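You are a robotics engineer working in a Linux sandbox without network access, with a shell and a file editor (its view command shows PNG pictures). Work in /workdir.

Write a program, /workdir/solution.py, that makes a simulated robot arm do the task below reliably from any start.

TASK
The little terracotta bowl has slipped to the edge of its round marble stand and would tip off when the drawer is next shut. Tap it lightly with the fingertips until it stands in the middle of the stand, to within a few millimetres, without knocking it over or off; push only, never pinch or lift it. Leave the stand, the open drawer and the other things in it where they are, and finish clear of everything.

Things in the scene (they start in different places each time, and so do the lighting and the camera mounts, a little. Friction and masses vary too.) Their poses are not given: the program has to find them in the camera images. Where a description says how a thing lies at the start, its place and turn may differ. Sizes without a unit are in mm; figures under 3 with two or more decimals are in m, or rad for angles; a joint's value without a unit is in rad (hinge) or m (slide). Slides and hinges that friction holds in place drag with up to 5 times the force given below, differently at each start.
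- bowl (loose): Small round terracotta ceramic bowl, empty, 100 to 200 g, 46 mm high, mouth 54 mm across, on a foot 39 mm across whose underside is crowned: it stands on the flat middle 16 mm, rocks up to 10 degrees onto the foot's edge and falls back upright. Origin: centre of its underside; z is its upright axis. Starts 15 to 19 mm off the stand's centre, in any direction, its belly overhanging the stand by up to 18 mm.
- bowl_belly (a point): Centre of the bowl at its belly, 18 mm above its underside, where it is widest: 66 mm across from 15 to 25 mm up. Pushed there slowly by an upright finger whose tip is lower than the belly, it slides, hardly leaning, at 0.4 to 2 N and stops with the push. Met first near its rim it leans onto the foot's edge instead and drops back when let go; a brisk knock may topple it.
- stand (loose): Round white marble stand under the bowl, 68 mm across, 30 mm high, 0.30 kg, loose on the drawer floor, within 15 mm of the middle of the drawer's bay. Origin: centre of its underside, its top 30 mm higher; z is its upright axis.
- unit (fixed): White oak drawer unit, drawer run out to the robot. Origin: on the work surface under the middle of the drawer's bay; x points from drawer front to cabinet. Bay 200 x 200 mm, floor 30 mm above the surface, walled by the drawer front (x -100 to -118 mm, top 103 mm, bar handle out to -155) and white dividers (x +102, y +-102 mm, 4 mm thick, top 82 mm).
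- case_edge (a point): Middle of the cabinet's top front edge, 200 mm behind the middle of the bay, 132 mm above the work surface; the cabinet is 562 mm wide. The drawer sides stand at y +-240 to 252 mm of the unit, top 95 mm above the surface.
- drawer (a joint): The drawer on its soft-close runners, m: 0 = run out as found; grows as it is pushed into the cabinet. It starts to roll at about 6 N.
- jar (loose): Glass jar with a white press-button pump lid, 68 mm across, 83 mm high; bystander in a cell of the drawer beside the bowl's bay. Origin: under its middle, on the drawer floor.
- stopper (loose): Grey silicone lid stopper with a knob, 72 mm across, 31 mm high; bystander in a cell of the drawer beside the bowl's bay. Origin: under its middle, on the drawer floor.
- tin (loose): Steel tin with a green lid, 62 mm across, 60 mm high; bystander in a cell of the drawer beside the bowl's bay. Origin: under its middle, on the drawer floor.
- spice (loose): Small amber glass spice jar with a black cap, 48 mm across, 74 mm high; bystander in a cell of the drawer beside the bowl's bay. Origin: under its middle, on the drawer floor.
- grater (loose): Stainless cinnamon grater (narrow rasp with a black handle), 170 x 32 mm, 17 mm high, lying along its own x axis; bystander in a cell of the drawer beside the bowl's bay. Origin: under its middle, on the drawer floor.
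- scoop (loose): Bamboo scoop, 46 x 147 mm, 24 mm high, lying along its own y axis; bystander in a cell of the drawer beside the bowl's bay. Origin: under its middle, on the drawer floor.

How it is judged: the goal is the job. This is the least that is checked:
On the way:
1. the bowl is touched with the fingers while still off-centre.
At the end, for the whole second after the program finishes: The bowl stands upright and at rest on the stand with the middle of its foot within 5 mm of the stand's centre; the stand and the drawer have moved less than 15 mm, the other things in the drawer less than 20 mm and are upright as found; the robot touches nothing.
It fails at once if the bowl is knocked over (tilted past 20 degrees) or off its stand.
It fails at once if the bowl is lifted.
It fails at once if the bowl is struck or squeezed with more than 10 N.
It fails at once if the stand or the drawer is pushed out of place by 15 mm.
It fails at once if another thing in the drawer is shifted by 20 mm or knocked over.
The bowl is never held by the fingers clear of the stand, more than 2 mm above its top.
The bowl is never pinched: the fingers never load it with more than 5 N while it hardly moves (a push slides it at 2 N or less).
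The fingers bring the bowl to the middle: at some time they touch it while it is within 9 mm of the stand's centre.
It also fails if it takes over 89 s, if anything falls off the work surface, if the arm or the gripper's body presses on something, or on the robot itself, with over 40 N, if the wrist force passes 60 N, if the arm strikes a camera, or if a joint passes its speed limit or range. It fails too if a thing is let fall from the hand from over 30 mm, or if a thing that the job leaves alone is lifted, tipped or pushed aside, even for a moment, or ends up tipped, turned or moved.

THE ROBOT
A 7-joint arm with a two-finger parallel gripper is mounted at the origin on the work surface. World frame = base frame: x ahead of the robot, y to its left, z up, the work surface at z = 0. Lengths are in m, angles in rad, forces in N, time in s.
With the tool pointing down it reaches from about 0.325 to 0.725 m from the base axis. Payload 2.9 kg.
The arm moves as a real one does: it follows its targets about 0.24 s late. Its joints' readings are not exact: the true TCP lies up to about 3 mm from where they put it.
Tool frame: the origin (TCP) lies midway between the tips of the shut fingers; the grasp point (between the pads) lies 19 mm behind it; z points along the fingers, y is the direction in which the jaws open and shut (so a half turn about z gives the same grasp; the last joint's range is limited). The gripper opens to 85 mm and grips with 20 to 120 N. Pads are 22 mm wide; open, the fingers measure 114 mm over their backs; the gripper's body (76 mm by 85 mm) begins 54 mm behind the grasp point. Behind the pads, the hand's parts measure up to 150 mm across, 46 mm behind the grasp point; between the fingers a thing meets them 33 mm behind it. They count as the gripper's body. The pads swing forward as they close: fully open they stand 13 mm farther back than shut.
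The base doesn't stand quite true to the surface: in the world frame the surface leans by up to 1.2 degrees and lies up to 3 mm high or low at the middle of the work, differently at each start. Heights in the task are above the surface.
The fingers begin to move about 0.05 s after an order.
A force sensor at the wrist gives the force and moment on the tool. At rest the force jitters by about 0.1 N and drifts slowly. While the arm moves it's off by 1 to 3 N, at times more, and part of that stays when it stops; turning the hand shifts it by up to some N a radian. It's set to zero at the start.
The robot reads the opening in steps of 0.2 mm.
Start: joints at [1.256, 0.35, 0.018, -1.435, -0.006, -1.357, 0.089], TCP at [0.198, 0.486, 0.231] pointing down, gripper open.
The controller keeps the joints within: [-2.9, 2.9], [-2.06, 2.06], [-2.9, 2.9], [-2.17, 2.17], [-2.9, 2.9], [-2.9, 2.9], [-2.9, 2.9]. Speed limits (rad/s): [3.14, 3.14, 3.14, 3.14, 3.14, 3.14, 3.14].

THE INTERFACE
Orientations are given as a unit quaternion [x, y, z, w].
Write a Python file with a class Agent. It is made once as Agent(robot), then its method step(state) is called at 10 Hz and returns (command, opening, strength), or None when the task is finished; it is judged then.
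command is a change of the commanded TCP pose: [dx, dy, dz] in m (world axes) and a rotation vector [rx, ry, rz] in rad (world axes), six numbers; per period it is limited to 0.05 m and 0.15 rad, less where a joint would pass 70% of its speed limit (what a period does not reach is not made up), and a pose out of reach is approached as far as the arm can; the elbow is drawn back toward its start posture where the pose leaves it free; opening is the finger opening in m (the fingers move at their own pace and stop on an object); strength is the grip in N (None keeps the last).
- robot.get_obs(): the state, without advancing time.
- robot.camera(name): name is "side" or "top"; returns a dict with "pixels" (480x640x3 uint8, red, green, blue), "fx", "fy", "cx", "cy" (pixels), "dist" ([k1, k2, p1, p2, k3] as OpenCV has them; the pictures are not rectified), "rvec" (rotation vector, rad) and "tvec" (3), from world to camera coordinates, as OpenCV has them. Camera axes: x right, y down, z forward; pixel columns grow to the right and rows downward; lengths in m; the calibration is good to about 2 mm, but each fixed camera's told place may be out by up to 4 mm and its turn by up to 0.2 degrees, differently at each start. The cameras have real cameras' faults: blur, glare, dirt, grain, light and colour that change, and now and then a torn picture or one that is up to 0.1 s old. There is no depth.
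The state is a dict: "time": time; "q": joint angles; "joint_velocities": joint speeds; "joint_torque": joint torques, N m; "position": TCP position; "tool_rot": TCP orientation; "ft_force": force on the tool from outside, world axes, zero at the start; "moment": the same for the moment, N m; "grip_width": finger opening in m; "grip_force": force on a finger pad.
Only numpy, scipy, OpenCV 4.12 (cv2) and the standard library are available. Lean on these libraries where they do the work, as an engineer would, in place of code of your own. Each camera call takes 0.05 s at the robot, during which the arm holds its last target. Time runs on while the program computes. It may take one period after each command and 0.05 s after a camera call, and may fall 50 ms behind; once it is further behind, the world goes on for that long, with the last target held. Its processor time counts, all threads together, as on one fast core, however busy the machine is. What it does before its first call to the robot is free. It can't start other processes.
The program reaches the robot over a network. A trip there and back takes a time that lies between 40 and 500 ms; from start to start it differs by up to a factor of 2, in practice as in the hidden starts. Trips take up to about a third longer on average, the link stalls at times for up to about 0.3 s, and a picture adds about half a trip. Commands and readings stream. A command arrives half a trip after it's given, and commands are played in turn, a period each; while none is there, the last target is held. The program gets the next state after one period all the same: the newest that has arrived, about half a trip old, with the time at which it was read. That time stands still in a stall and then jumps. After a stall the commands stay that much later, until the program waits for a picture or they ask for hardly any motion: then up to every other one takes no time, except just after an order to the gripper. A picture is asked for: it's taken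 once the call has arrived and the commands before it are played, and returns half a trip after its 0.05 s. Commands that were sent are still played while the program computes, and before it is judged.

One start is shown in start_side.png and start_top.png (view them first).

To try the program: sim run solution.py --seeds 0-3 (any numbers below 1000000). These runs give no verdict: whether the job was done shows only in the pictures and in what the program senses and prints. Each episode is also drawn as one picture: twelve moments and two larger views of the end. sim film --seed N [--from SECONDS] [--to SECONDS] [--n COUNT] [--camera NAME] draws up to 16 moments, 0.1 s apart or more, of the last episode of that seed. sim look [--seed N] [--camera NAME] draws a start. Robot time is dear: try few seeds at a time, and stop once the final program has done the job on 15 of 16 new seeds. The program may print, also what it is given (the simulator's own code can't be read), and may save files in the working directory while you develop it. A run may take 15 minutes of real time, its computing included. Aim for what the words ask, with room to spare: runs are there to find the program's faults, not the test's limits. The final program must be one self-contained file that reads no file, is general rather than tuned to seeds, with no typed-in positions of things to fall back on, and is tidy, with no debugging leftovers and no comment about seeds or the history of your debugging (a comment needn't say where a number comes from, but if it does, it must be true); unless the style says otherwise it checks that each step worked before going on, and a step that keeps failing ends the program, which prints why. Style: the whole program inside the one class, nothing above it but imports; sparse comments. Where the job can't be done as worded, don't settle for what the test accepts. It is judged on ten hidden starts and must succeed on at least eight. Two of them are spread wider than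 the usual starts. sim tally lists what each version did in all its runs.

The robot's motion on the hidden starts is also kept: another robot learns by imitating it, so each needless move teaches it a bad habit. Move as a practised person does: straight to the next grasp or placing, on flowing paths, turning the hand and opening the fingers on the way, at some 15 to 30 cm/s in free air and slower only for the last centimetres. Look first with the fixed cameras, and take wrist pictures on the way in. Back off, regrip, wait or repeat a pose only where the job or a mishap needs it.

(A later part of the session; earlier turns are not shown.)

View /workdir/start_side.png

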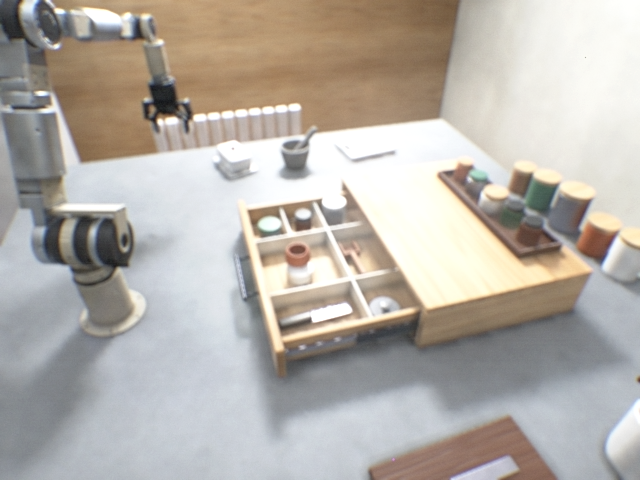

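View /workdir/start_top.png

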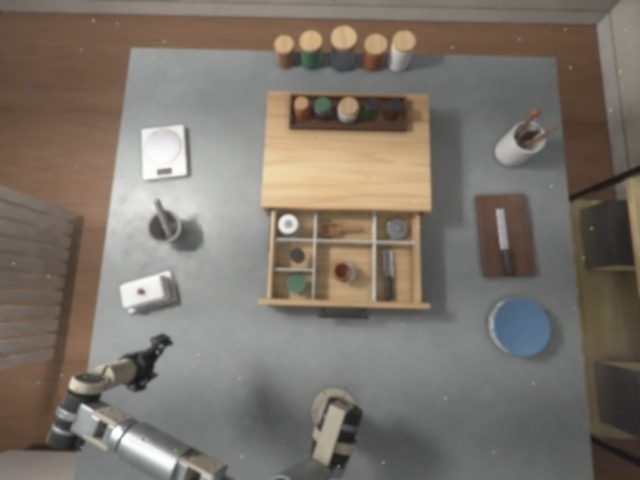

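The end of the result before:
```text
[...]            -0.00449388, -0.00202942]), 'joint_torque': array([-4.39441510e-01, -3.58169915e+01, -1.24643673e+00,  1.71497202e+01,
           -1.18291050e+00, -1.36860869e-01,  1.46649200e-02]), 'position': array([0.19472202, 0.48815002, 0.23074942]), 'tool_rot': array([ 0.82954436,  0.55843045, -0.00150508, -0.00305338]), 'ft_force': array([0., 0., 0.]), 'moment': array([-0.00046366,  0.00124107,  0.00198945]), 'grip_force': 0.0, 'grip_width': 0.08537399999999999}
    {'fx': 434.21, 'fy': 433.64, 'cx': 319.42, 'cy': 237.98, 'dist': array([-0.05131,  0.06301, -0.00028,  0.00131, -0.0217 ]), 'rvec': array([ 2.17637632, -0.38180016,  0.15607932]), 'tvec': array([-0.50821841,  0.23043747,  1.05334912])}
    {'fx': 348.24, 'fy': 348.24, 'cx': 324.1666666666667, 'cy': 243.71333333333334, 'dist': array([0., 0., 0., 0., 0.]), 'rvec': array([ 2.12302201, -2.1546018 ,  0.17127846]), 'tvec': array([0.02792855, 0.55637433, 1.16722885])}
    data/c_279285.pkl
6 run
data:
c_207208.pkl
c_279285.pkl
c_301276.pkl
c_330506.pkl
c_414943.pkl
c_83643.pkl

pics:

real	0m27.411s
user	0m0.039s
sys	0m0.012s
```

```bash
cd /workdir; cat > view.py <<'E'
import numpy as np, cv2, pickle, glob
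def proj(c,P): return cv2.projectPoints(np.array(P,float).reshape(-1,3),c['rvec'],c['tvec'],np.array([[c['fx'],0,c['cx']],[0,c['fy'],c['cy']],[0,0,1]]),c['dist'])[0].reshape(-1,2)
rows=[]
for k in [207208,414943,83643,330506,301276,279285]:
    d=pickle.load(open(f'data/c_{k}.pkl','rb')); r=[]
    for n in ('side','top'):
        c=d[n][0]; u,v=proj(c,[.48,0,.07])[0].astype(int)
        print(n,-cv2.Rodrigues(c['rvec'])[0].T@c['tvec'])
        r.append(cv2.resize(c['pixels'][v-55:v+55,u-55:u+55],None,fx=4,fy=4,interpolation=cv2.INTER_CUBIC))
    rows.append(np.hstack(r))
cv2.imwrite('v.png',np.vstack([np.hstack(rows[i:i+2]) for i in (0,2,4)])[...,::-1])
E
python3 view.py; ls pics
```

View /workdir/v.png

```text
side [ 0.28395284 -0.85230571  0.78628133]
top [0.37087243 0.00732141 1.22996038]
side [ 0.29661176 -0.82807447  0.81257574]
top [0.37615031 0.03220373 1.25296463]
side [ 0.27602523 -0.83766796  0.8153465 ]
top [0.36068398 0.03136275 1.25200528]
side [ 0.24766109 -0.82608874  0.77989989]
top [0.35351208 0.02461566 1.24841029]
side [ 0.30864535 -0.85249777  0.83092693]
top [0.3708385  0.02245518 1.25951541]
side [ 0.26761597 -0.84588998  0.79610526]
top [0.36478963 0.02199995 1.24064504]
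```

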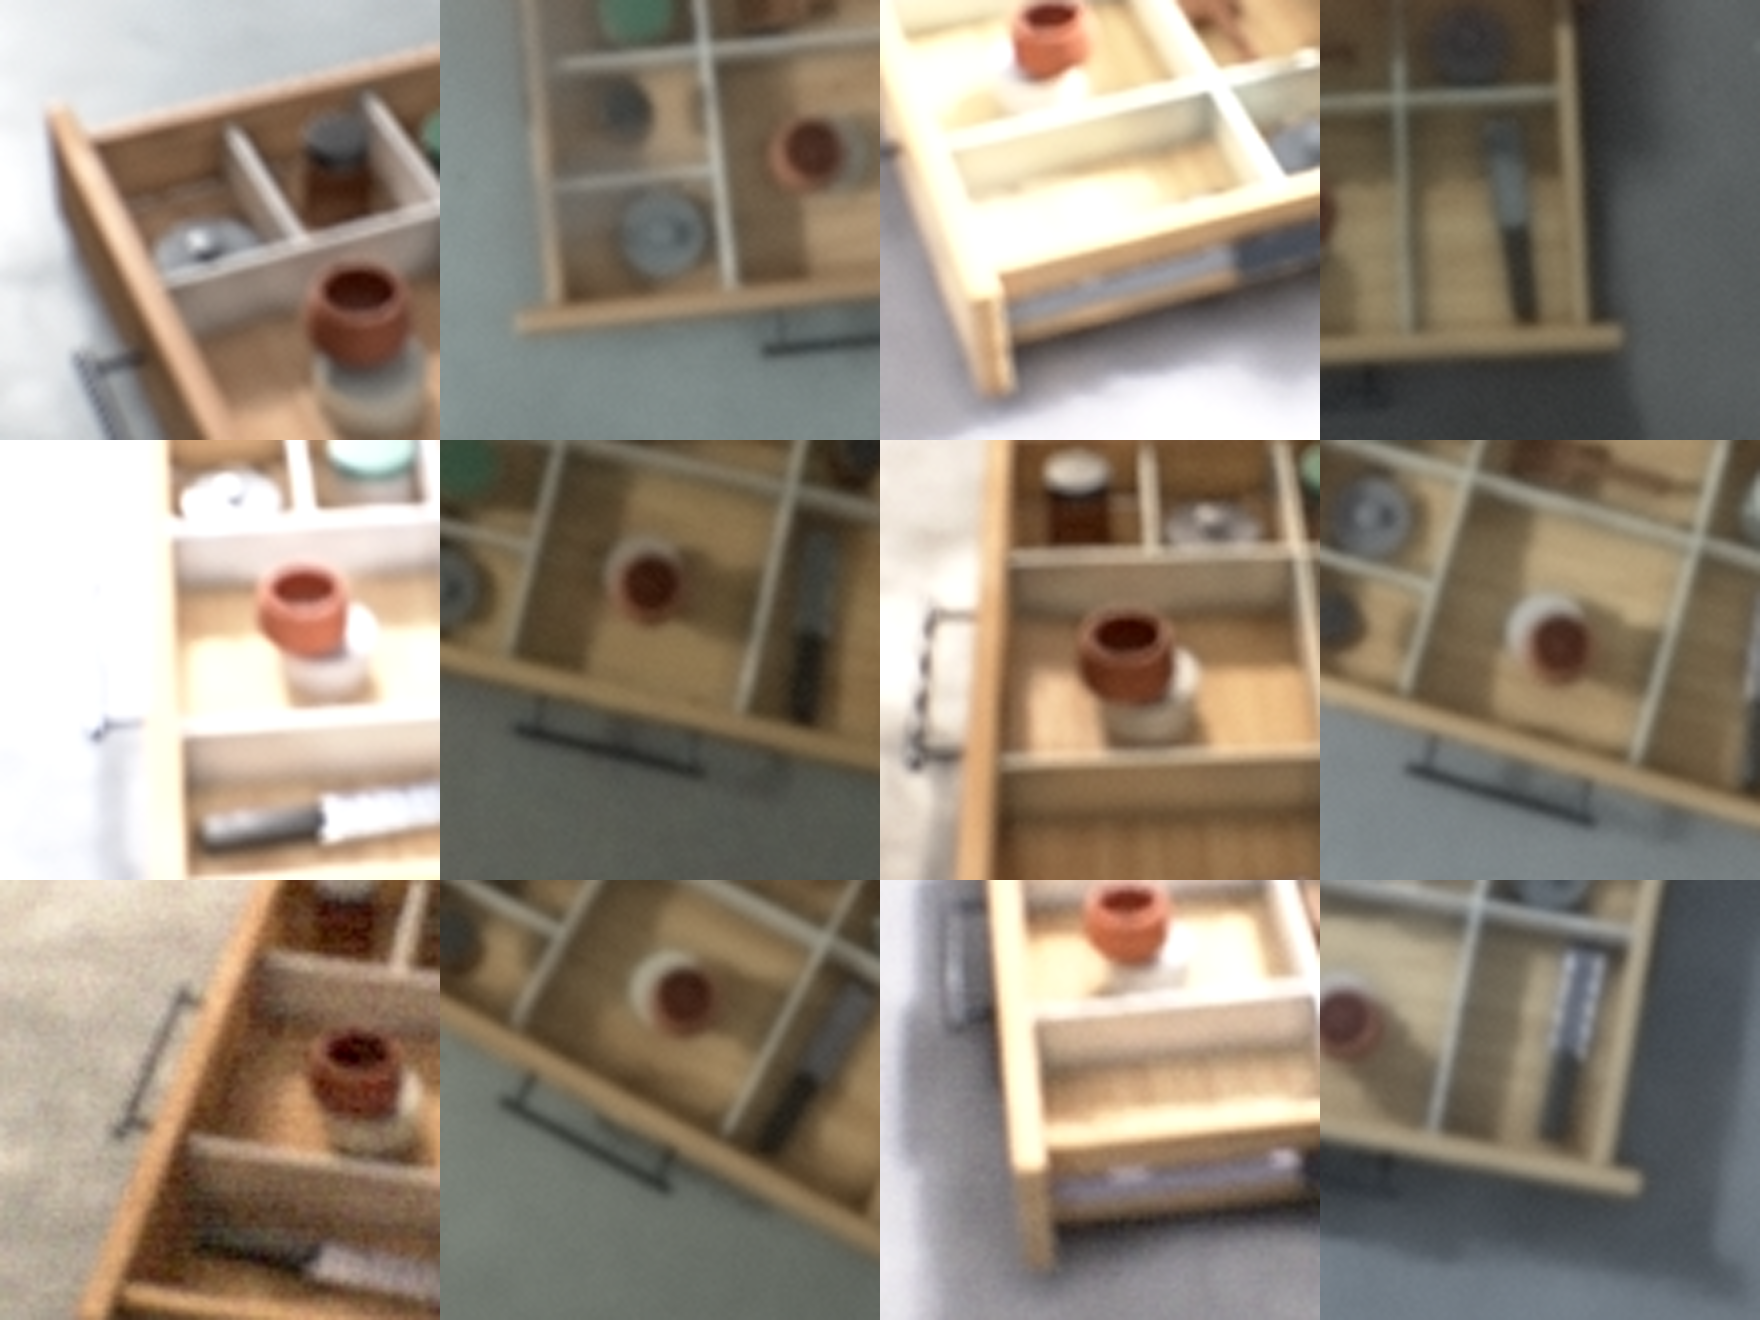

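```bash
cd /workdir; i=0; for k in 207208 414943 83643 330506 301276 279285; do mv data/c_$k.pkl data/s$i.pkl; i=$((i+1)); done
cat > view.py <<'E'
import numpy as np, cv2, pickle, glob
rows=[]
for k in range(6):
    d=pickle.load(open(f'data/s{k}.pkl','rb'))
    rows.append(np.hstack([d[n][0]['pixels'] for n in ('side','top')]))
    for n in ('side','top'):
        a=np.array([c['pixels'] for c in d[n]],float); print(k,n,a.mean((1,2)).round(1).tolist(),np.median(a.std(0,ddof=1)))
cv2.imwrite('v.png',cv2.resize(np.vstack([np.hstack(rows[i:i+2]) for i in (0,2,4)])[...,::-1],None,fx=.78,fy=.78,interpolation=cv2.INTER_AREA))
E
python3 view.py
```

View /workdir/v.png

```text
0 side [[147.2, 136.4, 126.2], [147.2, 136.4, 126.2], [147.2, 136.4, 126.2], [147.2, 136.4, 126.2]] 0.816496580927726
0 top [[110.1, 110.5, 102.9], [110.1, 110.5, 102.9], [110.1, 110.5, 102.9], [110.1, 110.5, 102.9]] 0.9574271077563381
1 side [[231.1, 226.6, 223.9], [183.2, 177.9, 175.4], [183.4, 178.0, 175.5], [183.4, 178.0, 175.5]] 28.64000698323937
1 top [[81.0, 80.2, 74.2], [81.0, 80.2, 74.2], [81.0, 80.2, 74.2], [81.0, 80.2, 74.2]] 1.0
2 side [[203.3, 193.6, 185.9], [167.2, 157.1, 150.4], [157.1, 147.1, 140.6], [187.1, 177.3, 170.1]] 21.802140567690444
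2 top [[77.9, 73.1, 60.9], [77.9, 73.1, 60.9], [77.9, 73.1, 60.9], [77.9, 73.2, 61.0]] 2.0615528128088303
3 side [[149.6, 134.5, 116.1], [149.6, 134.4, 116.1], [149.6, 134.4, 116.1], [149.6, 134.4, 116.1]] 0.9574271077563381
3 top [[109.1, 108.9, 101.9], [109.1, 108.9, 101.9], [109.1, 108.9, 101.9], [109.1, 108.9, 101.9]] 1.0
4 side [[138.9, 117.6, 96.1], [97.7, 81.5, 65.2], [139.0, 117.7, 96.1], [164.9, 141.5, 116.8]] 25.473842793474773
4 top [[90.8, 87.2, 74.4], [90.8, 87.2, 74.4], [90.8, 87.2, 74.4], [90.8, 87.1, 74.3]] 2.753785273643051
5 side [[207.8, 201.7, 197.1], [218.6, 212.9, 208.8], [207.8, 201.7, 197.1], [207.8, 201.7, 197.1]] 6.164414002968976
5 top [[105.1, 107.8, 107.7], [105.1, 107.8, 107.7], [105.1, 107.8, 107.7], [105.1, 107.8, 107.7]] 0.9574271077563381
```

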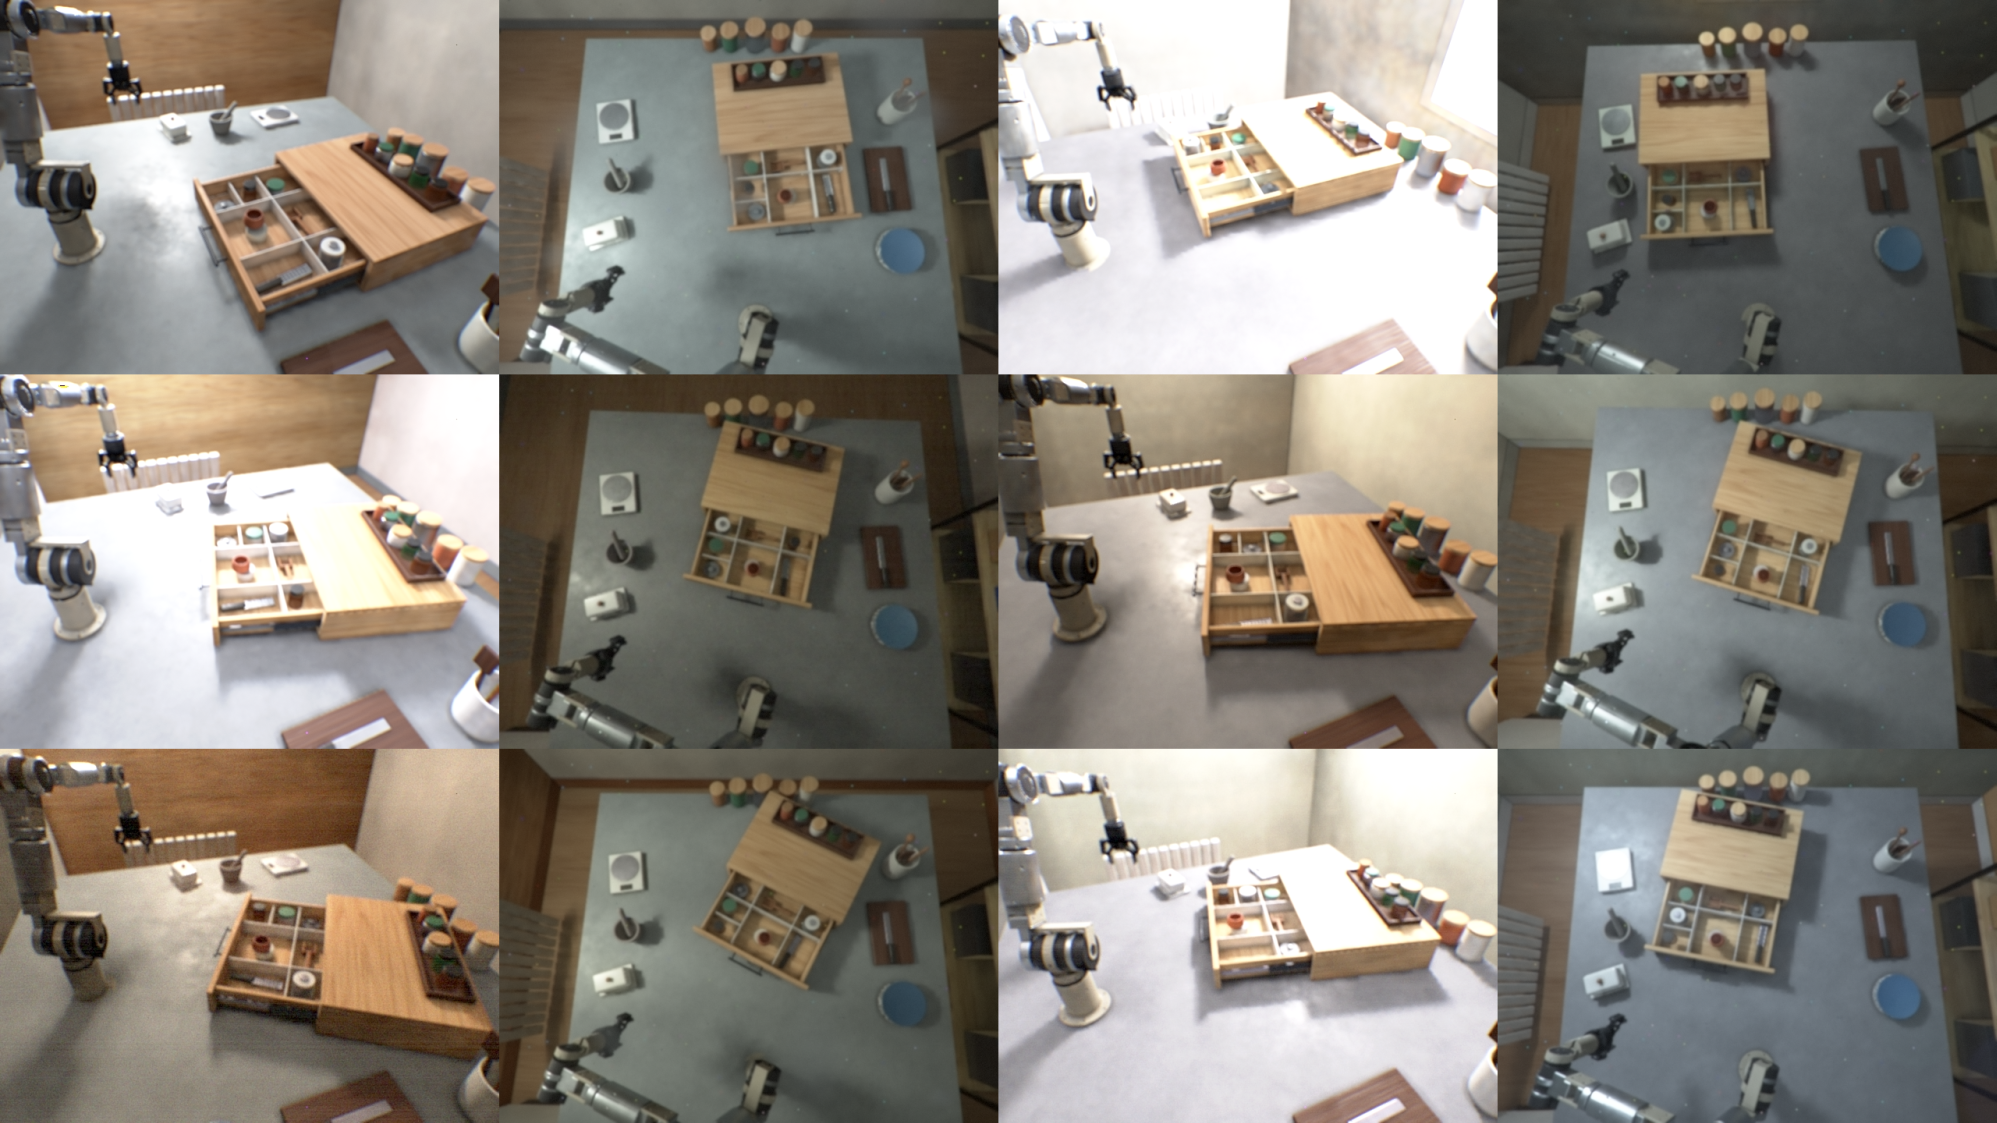

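```bash
cd /workdir; cat > view.py <<'E'
import numpy as np, cv2, pickle, glob
S=[(255,222),(1218-998,168),(241,567-374),(1237-998,577-374),(262,945-749),(1236-998,922-749)]
T=[(785-499,197),(1710-1497,209),(753-499,569-374),(1762-1497,575-374),(763-499,938-749),(1718-1497,941-749)]
rows=[]
for k in range(6):
    d=pickle.load(open(f'data/s{k}.pkl','rb')); r=[]
    for n,p in (('side',S[k]),('top',T[k])):
        a=np.array([c['pixels'] for c in d[n]],float).mean(0); u,v=(np.array(p)/.78).astype(int)
        h=36 if n=='side' else 24
        v+=4*(n=='side')
        c=a[v-h:v+h,u-h:u+h]; c=c/c.max()*255
        r.append(cv2.resize(c,(440,440),interpolation=cv2.INTER_CUBIC).clip(0,255))
    rows.append(np.hstack(r))
cv2.imwrite('v.png',np.vstack([np.hstack(rows[i:i+2]) for i in (0,2,4)])[...,::-1].astype('uint8'))
E
python3 view.py
```

View /workdir/v.png

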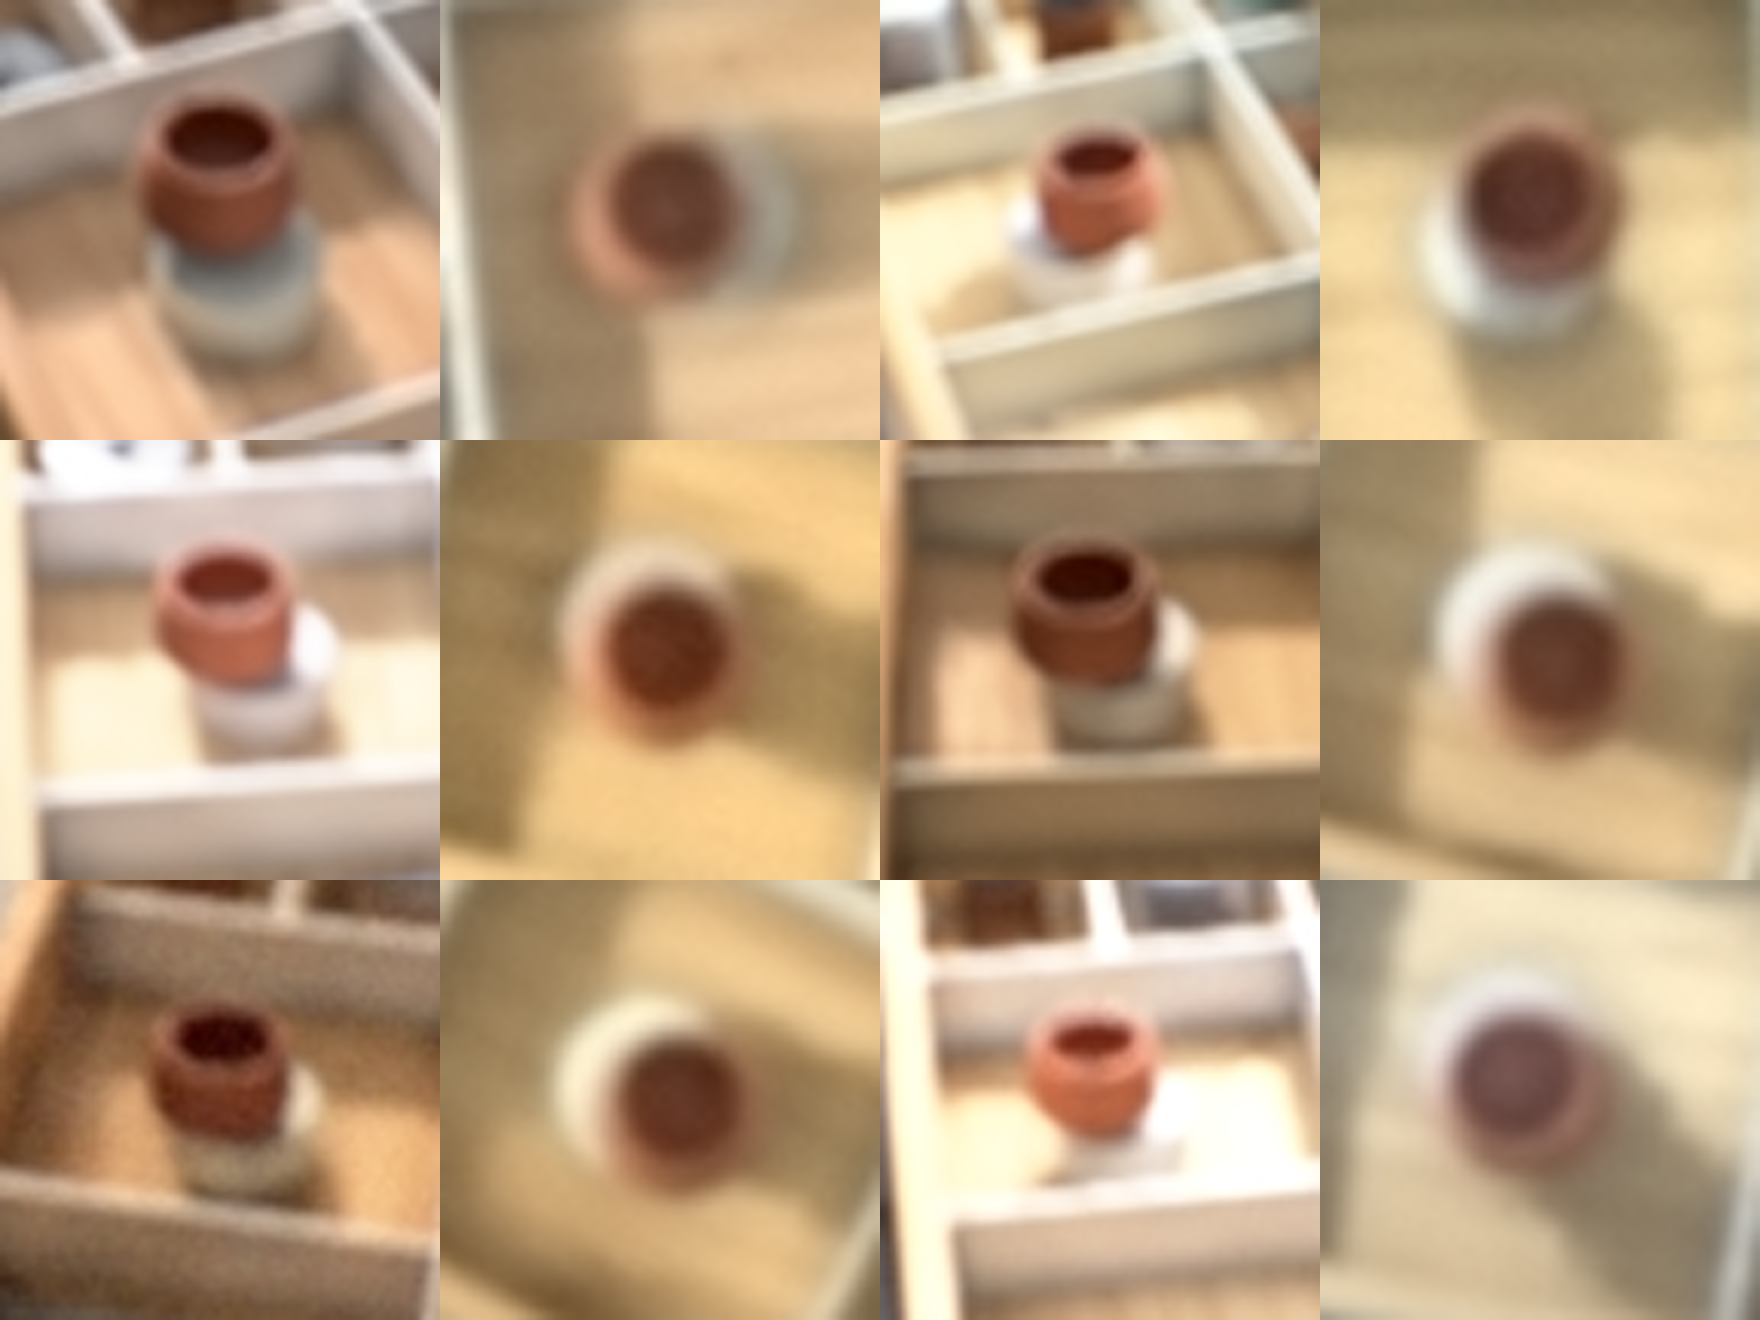

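```bash
cd /workdir; cat > per.py <<'E'
import cv2
import numpy as np
from scipy import linalg, ndimage, optimize

class P:
    FLOOR, STAND_TOP, DIVIDER_TOP, FRONT_TOP = .030,.060,.082,.103
    BOWL = [(.002,.0195),(.008,.028),(.015,.033),(.025,.033),(.036,.031),(.046,.027)]
    MOUTH=.0235
    BLUR={'top':1.3,'side':1.0}
    GAMMA=2.2
    LUMA=.5; STEP=4.; REG=.05; CREG=1.; BAND=5
    @staticmethod
    def project(cam, pts):
        K = np.array([[cam['fx'],0,cam['cx']],[0,cam['fy'],cam['cy']],[0,0,1]])
        pts=np.asarray(pts,float).reshape(-1,3)
        return cv2.projectPoints(pts,cam['rvec'],cam['tvec'],K,cam['dist'])[0].reshape(-1,2)
    @staticmethod
    def turn(a): return np.array([[np.cos(a),-np.sin(a)],[np.sin(a),np.cos(a)]])
    def from_unit(self, unit, pts):
        pts=np.array(pts,float); pts[:,:2]=pts[:,:2]@self.turn(unit[2]).T+unit[:2]; return pts
    def find_unit(self, cam):
        blue=np.log(cam['pixels'][...,2].astype(np.float32)+10)
        blue=cv2.GaussianBlur(blue,(0,0),.8)
        ridge=cv2.morphologyEx(blue,cv2.MORPH_TOPHAT,cv2.getStructuringElement(cv2.MORPH_ELLIPSE,(9,9)))
        ridge=np.tanh(ridge/.3)
        ridge-=cv2.GaussianBlur(ridge,(0,0),3)
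        z=self.DIVIDER_TOP
        lines=np.vstack([np.linspace((-.09,y,z),(.18,y,z),68) for y in (-.102,.102)]+[np.linspace((.102,-.23,z),(.102,.23,z),116)])
        cell,half,corner=.004,66,np.array([0.,-.7])
        quad=np.float32([[0,0],[280,0],[280,350],[0,350]])
        H=cv2.getPerspectiveTransform(quad,np.float32(self.project(cam,np.c_[corner+quad*cell,[z]*4])))
        plan=cv2.warpPerspective(ridge,H,(280,350),flags=cv2.INTER_LINEAR|cv2.WARP_INVERSE_MAP)
        best=(-np.inf,None)
        for yaw in np.radians(np.arange(-70,71,2.5)):
            t=np.zeros((2*half+1,)*2,np.float32)
            i,j=np.rint(self.from_unit((0,0,yaw),lines)[:,:2]/cell+half).astype(int).T
            t[j,i]=1
            _,s,_,at=cv2.minMaxLoc(cv2.matchTemplate(plan,t/t.sum(),cv2.TM_CCORR))
            if s>best[0]: best=(s,np.r_[corner+(np.array(at)+half)*cell,yaw])
        def cost(u):
            return -ndimage.map_coordinates(ridge,self.project(cam,self.from_unit(u,lines)).T[::-1],order=1).mean()
        f=optimize.minimize(cost,best[1],method='Nelder-Mead',options=dict(initial_simplex=best[1]+np.vstack([np.zeros(3),np.diag([.003,.003,.02])]),xatol=2e-4))
        return f.x,-f.fun
    def rough_bowl(self,cam,around,reach):
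        rgb=cv2.GaussianBlur(cam['pixels'].astype(np.float32),(0,0),1)+10
        red=cv2.GaussianBlur(np.log(rgb)@np.float32([1,-1.5,.5]),(0,0),5)
        g=np.mgrid[-reach:reach:.002,-reach:reach:.002].reshape(2,-1).T+around
        v=ndimage.map_coordinates(red,self.project(cam,np.c_[g,np.full(len(g),self.STAND_TOP+.028)]).T[::-1],order=1)
        return g[v.argmax()]
    def outline(self,cam,xy,rings,pix):
        """Signed distance in px to the image of a convex body of revolution."""
        a=np.linspace(0,2*np.pi,40,endpoint=False); n=np.c_[np.cos(a),np.sin(a)]
        pts=np.array([[(xy[0]+dx,xy[1]+dy,self.STAND_TOP+z) for dx,dy in ((0,0),(r,0),(-r,0),(0,r),(0,-r))] for z,r in rings])
        s=self.project(cam,pts).reshape(-1,5,2)@n.T
        h=(s[:,0]+np.hypot(s[:,1]-s[:,2],s[:,3]-s[:,4])/2).max(0)
        return (np.float32(n)@pix.reshape(2,-1)-np.float32(h)[:,None]).max(0).reshape(pix.shape[1:])
    def shapes(self,cam,bowl,stand,pix):
        return [self.outline(cam,c,r,pix) for c,r in ((bowl,[(.046,self.MOUTH)]),(bowl,self.BOWL),(stand,[(0,.034)]),(stand,[(0,.034),(-.03,.034)]))]
    def poly(self,cam,pts,pix):
        m=np.zeros(pix.shape[1:],np.uint8)
        cv2.fillConvexPoly(m,cv2.convexHull(np.int32((self.project(cam,pts)-pix[:,0,0])*16)),255,cv2.LINE_AA,4)
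        return np.float32(m/255)
    def matcher(self,cam,name,bowl,stand,unit):
        u,v=np.rint(self.project(cam,[*(bowl+stand)/2,.07])[0]).astype(int)
        h=24 if name=='top' else 32
        pix=np.float32(np.mgrid[v-h:v+h,u-h:u+h][::-1])
        raw=cam['pixels'][v-h:v+h,u-h:u+h]/255
        sd=self.shapes(cam,bowl,stand,pix)
        use=(np.minimum(sd[1],sd[3])<self.BAND)
        if name=='side':
            wall=self.poly(cam,self.from_unit(unit,[(x,y,z) for x in(-.1,.1) for y in (-.1,-.2) for z in (.03,.082)]),pix)
            use&=~ndimage.binary_dilation(wall>0,iterations=2)
        lin=raw**self.GAMMA
        w=((cv2.GaussianBlur(raw.mean(2),(0,0),2)+.05)**(1-self.GAMMA))
        w=(w*np.where(raw.max(2)>.985,.3,1))[use]
        M=np.array([np.array([1,1,1])/3**.5*self.LUMA,np.array([1,0,-1])/2**.5,np.array([1,-2,1])/6**.5])
        Y=lin[use]@M.T*w[:,None]
        p=pix[:,use].T-(u,v)
        def layers(b,s):
            left=np.ones(use.shape,np.float32); out=[]
            for d in self.shapes(cam,b,s,pix):
                a=np.minimum(left,np.clip(.5+d,0,1)); out.append(left-a); left=a
            out.append(left)
            return np.stack([cv2.GaussianBlur(a,(0,0),self.BLUR[name])[use]*w for a in out],1)
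        A=layers(bowl,stand)
        core=(A/w[:,None])**4+1e-12
        core[:,2]=core[:,3]=((A[:,2]+A[:,3])/w)**4+1e-12
        col=core.T@lin[use]/core.sum(0)[:,None]; col=(col/np.linalg.norm(col,axis=1,keepdims=True))@M.T
        g=np.mgrid[-h:h:self.STEP,-h:h:self.STEP].reshape(2,-1).T
        rbf=np.exp(-((p[:,None]-g)**2).sum(2)/(2*(.75*self.STEP)**2))
        B=[];C=[];L=[];R=[]
        for k in range(5):
            for c in np.eye(3):
                for b,r in ((np.ones(len(p)),1e-2),(p[:,0]/10,self.CREG),(p[:,1]/10,self.CREG)):
                    B.append(b);C.append(c);L.append(k);R.append(r)
            for j in np.flatnonzero((A[:,k]/w)@rbf>3):
                B.append(rbf[:,j]);C.append(col[k]);L.append(k);R.append(self.REG*(10 if k==0 else 1))
        B=np.array(B).T;C=np.array(C);R=np.array(R)*np.mean(w**2);CC=C@C.T
        def res(b,s,show=False):
            D=B*layers(b,s)[:,L]
            x=linalg.solve(D.T@D*CC+np.diag(R),((D.T@Y)*C).sum(1),assume_a='pos',check_finite=False)
            F=D@(x[:,None]*C)
            if show:
                o=raw*0; o[use]=np.clip((F/w[:,None])@np.linalg.inv(M).T,0,1)**(1/self.GAMMA)
                e=raw*0+.5; e[use]+=(raw-o)[use]*5
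                return np.hstack([raw/raw.max(),o/raw.max(),e])
            return np.r_[(F-Y).ravel(),x*R**.5]
        return res
    def fit(self,cam,name,b,s,unit):
        r=self.matcher(cam,name,b,s,unit)
        x0=np.r_[b,s]
        f=optimize.least_squares(lambda x:r(*(x0+(x-100)*1e-3).reshape(2,2)),np.full(4,100.),diff_step=2e-3,xtol=2e-4,max_nfev=15)
        b,s=(x0+(f.x-100)*1e-3).reshape(2,2)
        var=np.mean(f.fun**2)
        return b,s,np.linalg.inv(f.jac.T@f.jac)*var,var**.5,r
    def first(self,cam,name,unit):
        b=self.rough_bowl(cam,unit[:2],.05)
        rgb=np.log(cv2.GaussianBlur(cam['pixels'].astype(np.float32),(0,0),1.5)+10)
        a=np.linspace(0,2*np.pi,36,endpoint=False); n=np.c_[np.cos(a),np.sin(a)]
        v=ndimage.map_coordinates(rgb[...,2]-rgb[...,0],self.project(cam,np.c_[b+.043*n,np.full(36,.06)]).T[::-1],order=1)
        return b,b+.017*n[ndimage.gaussian_filter1d(v,3,mode='wrap').argmax()]
E
cat > t1.py <<'E'
import os; os.environ['OPENBLAS_NUM_THREADS']='1'
from per import *
import pickle,time,sys
np.set_printoptions(precision=2,suppress=True,linewidth=200)
p=P(); rows=[]
for a in sys.argv[1:]: exec('p.'+a)
for k in range(6):
    d=pickle.load(open(f'data/s{k}.pkl','rb'))
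    t=time.time(); unit,sc=p.find_unit(d['top'][0]); 
    b0,s0=p.first(d['top'][0],'top',unit); print(k,unit*[1e3,1e3,57.3],sc,time.time()-t,(b0-s0)*1e3); row=[]
    for n in('top','side'):
      for c in d[n][:2]:
        b=p.rough_bowl(c,b0,.02); s=s0+b-b0;t=time.time()
        for i in range(2): b,s,cov,e,r=p.fit(c,n,b,s,unit+np.r_[b-b0,0])
        print('  ',n,b*1e3,(b-s)*1e3,'%.1f'%np.hypot(*(b-s)*1e3),np.diag(cov)**.5,'%.4f %.2fs'%(e,time.time()-t),(s-unit[:2])@p.turn(unit[2])*1e3)
      row.append(cv2.resize(r(b,s,True),(840,280),interpolation=cv2.INTER_NEAREST))
    rows.append(np.hstack(row))
cv2.imwrite('v.png',(np.vstack(rows)[...,::-1].clip(0,1)*255).astype('uint8'))
E
python3 t1.py
```

View /workdir/v.png

```text
0 [ 531.86 -145.99    5.55] 0.3282146751880646 0.19705605506896973 [ 0. 17.]
   top [ 535.03 -121.62] [-3.3  18.95] 19.2 [0.12 0.13 0.21 0.28] 0.0096 0.25s [6.96 4.76]
   top [ 535.03 -121.64] [-3.33 18.53] 18.8 [0.12 0.13 0.2  0.26] 0.0098 0.31s [7.03 5.16]
   side [ 530.84 -126.19] [-1.68 17.5 ] 17.6 [0.07 0.09 0.12 0.21] 0.0236 1.49s [0.87 2.23]
   side [ 530.88 -126.12] [-1.65 17.46] 17.5 [0.08 0.09 0.12 0.21] 0.0237 1.62s [0.89 2.33]
1 [483.96 221.28   1.12] 0.3053700923919678 0.19383788108825684 [ 13.02 -10.93]
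   top [493.05 206.16] [ 12.88 -13.7 ] 18.8 [0.15 0.11 0.17 0.14] 0.0102 0.22s [-3.82 -1.34]
   top [493.08 206.15] [ 12.93 -13.77] 18.9 [0.14 0.11 0.18 0.14] 0.0102 0.25s [-3.83 -1.28]
   side [499.32 195.93] [ 16.39 -11.28] 19.9 [0.11 0.16 0.51 0.52] 0.0352 0.55s [ -1.31 -14.05]
   side [498.49 197.75] [ 13.97 -10.33] 17.4 [0.09 0.15 0.18 0.32] 0.0303 0.24s [  0.3  -13.21]
2 [554.09  17.09 -12.74] 0.3312431871891022 0.18865251541137695 [-15.97  -5.81]
   top [542.23  12.98] [-16.21  -5.96] 17.3 [0.13 0.12 0.23 0.18] 0.0106 0.30s [3.83 2.77]
   top [542.15  12.54] [-15.46  -6.83] 16.9 [0.13 0.12 0.21 0.2 ] 0.0097 0.25s [2.93 3.  ]
   side [539.62  16.05] [-17.55   7.56] 19.1 [0.09 0.11 0.23 0.47] 0.0425 1.20s [ 4.9  -7.71]
   side [539.09  16.9 ] [-16.98  -0.51] 17.0 [0.07 0.12 0.15 0.25] 0.0328 0.76s [1.87 0.74]
3 [514.64  -0.39 -15.03] 0.3107181191444397 0.18495416641235352 [-14.72  -8.5 ]
   top [491.77 -12.72] [-17.22 -11.19] 20.5 [0.11 0.11 0.14 0.12] 0.0116 0.24s [-5.15 -2.56]
   top [491.72 -12.67] [-17.27 -11.1 ] 20.5 [0.11 0.11 0.14 0.12] 0.0116 0.23s [-5.14 -2.6 ]
   side [490.63 -15.14] [-15.84  -7.08] 17.4 [0.07 0.12 0.11 0.22] 0.0279 0.63s [-5.89 -9.52]
   side [490.66 -15.07] [-15.81  -7.07] 17.3 [0.07 0.12 0.11 0.23] 0.0277 0.77s [-5.91 -9.47]
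4 [579.21  -0.27 -27.47] 0.33815014362335205 0.19179415702819824 [-13.02 -10.93]
   top [567.47 -17.65] [-13.72 -13.05] 18.9 [0.1  0.11 0.11 0.11] 0.0098 0.19s [ 3.76 -2.94]
   top [567.52 -17.56] [-13.5  -12.89] 18.7 [0.1  0.11 0.11 0.11] 0.0100 0.22s [ 3.64 -3.07]
   side [568.04 -11.9 ] [-14.08  -7.59] 16.0 [0.1  0.15 0.17 0.34] 0.0301 0.96s [ 4.45 -2.24]
   side [568.58  -9.87] [-13.94  -7.49] 15.8 [0.1  0.17 0.17 0.38] 0.0215 0.57s [ 3.91 -0.34]
5 [573.87 174.82 -11.89] 0.3157215416431427 0.15814900398254395 [-15.97  -5.81]
   top [548.22 165.14] [-19.28  -9.92] 21.7 [0.12 0.1  0.24 0.17] 0.0112 0.20s [-6.28 -1.07]
   top [548.29 165.22] [-19.07  -9.69] 21.4 [0.12 0.1  0.24 0.18] 0.0114 0.32s [-6.39 -1.25]
   side [550.34 173.45] [-35.36  12.84] 37.6 [0.11 0.16 0.44 0.75] 0.0351 0.78s [ 14.51 -11.47]
   side [550.1  174.58] [-38.85  13.09] 41.0 [0.11 0.16 0.44 0.94] 0.0378 0.85s [17.5  -9.93]
```

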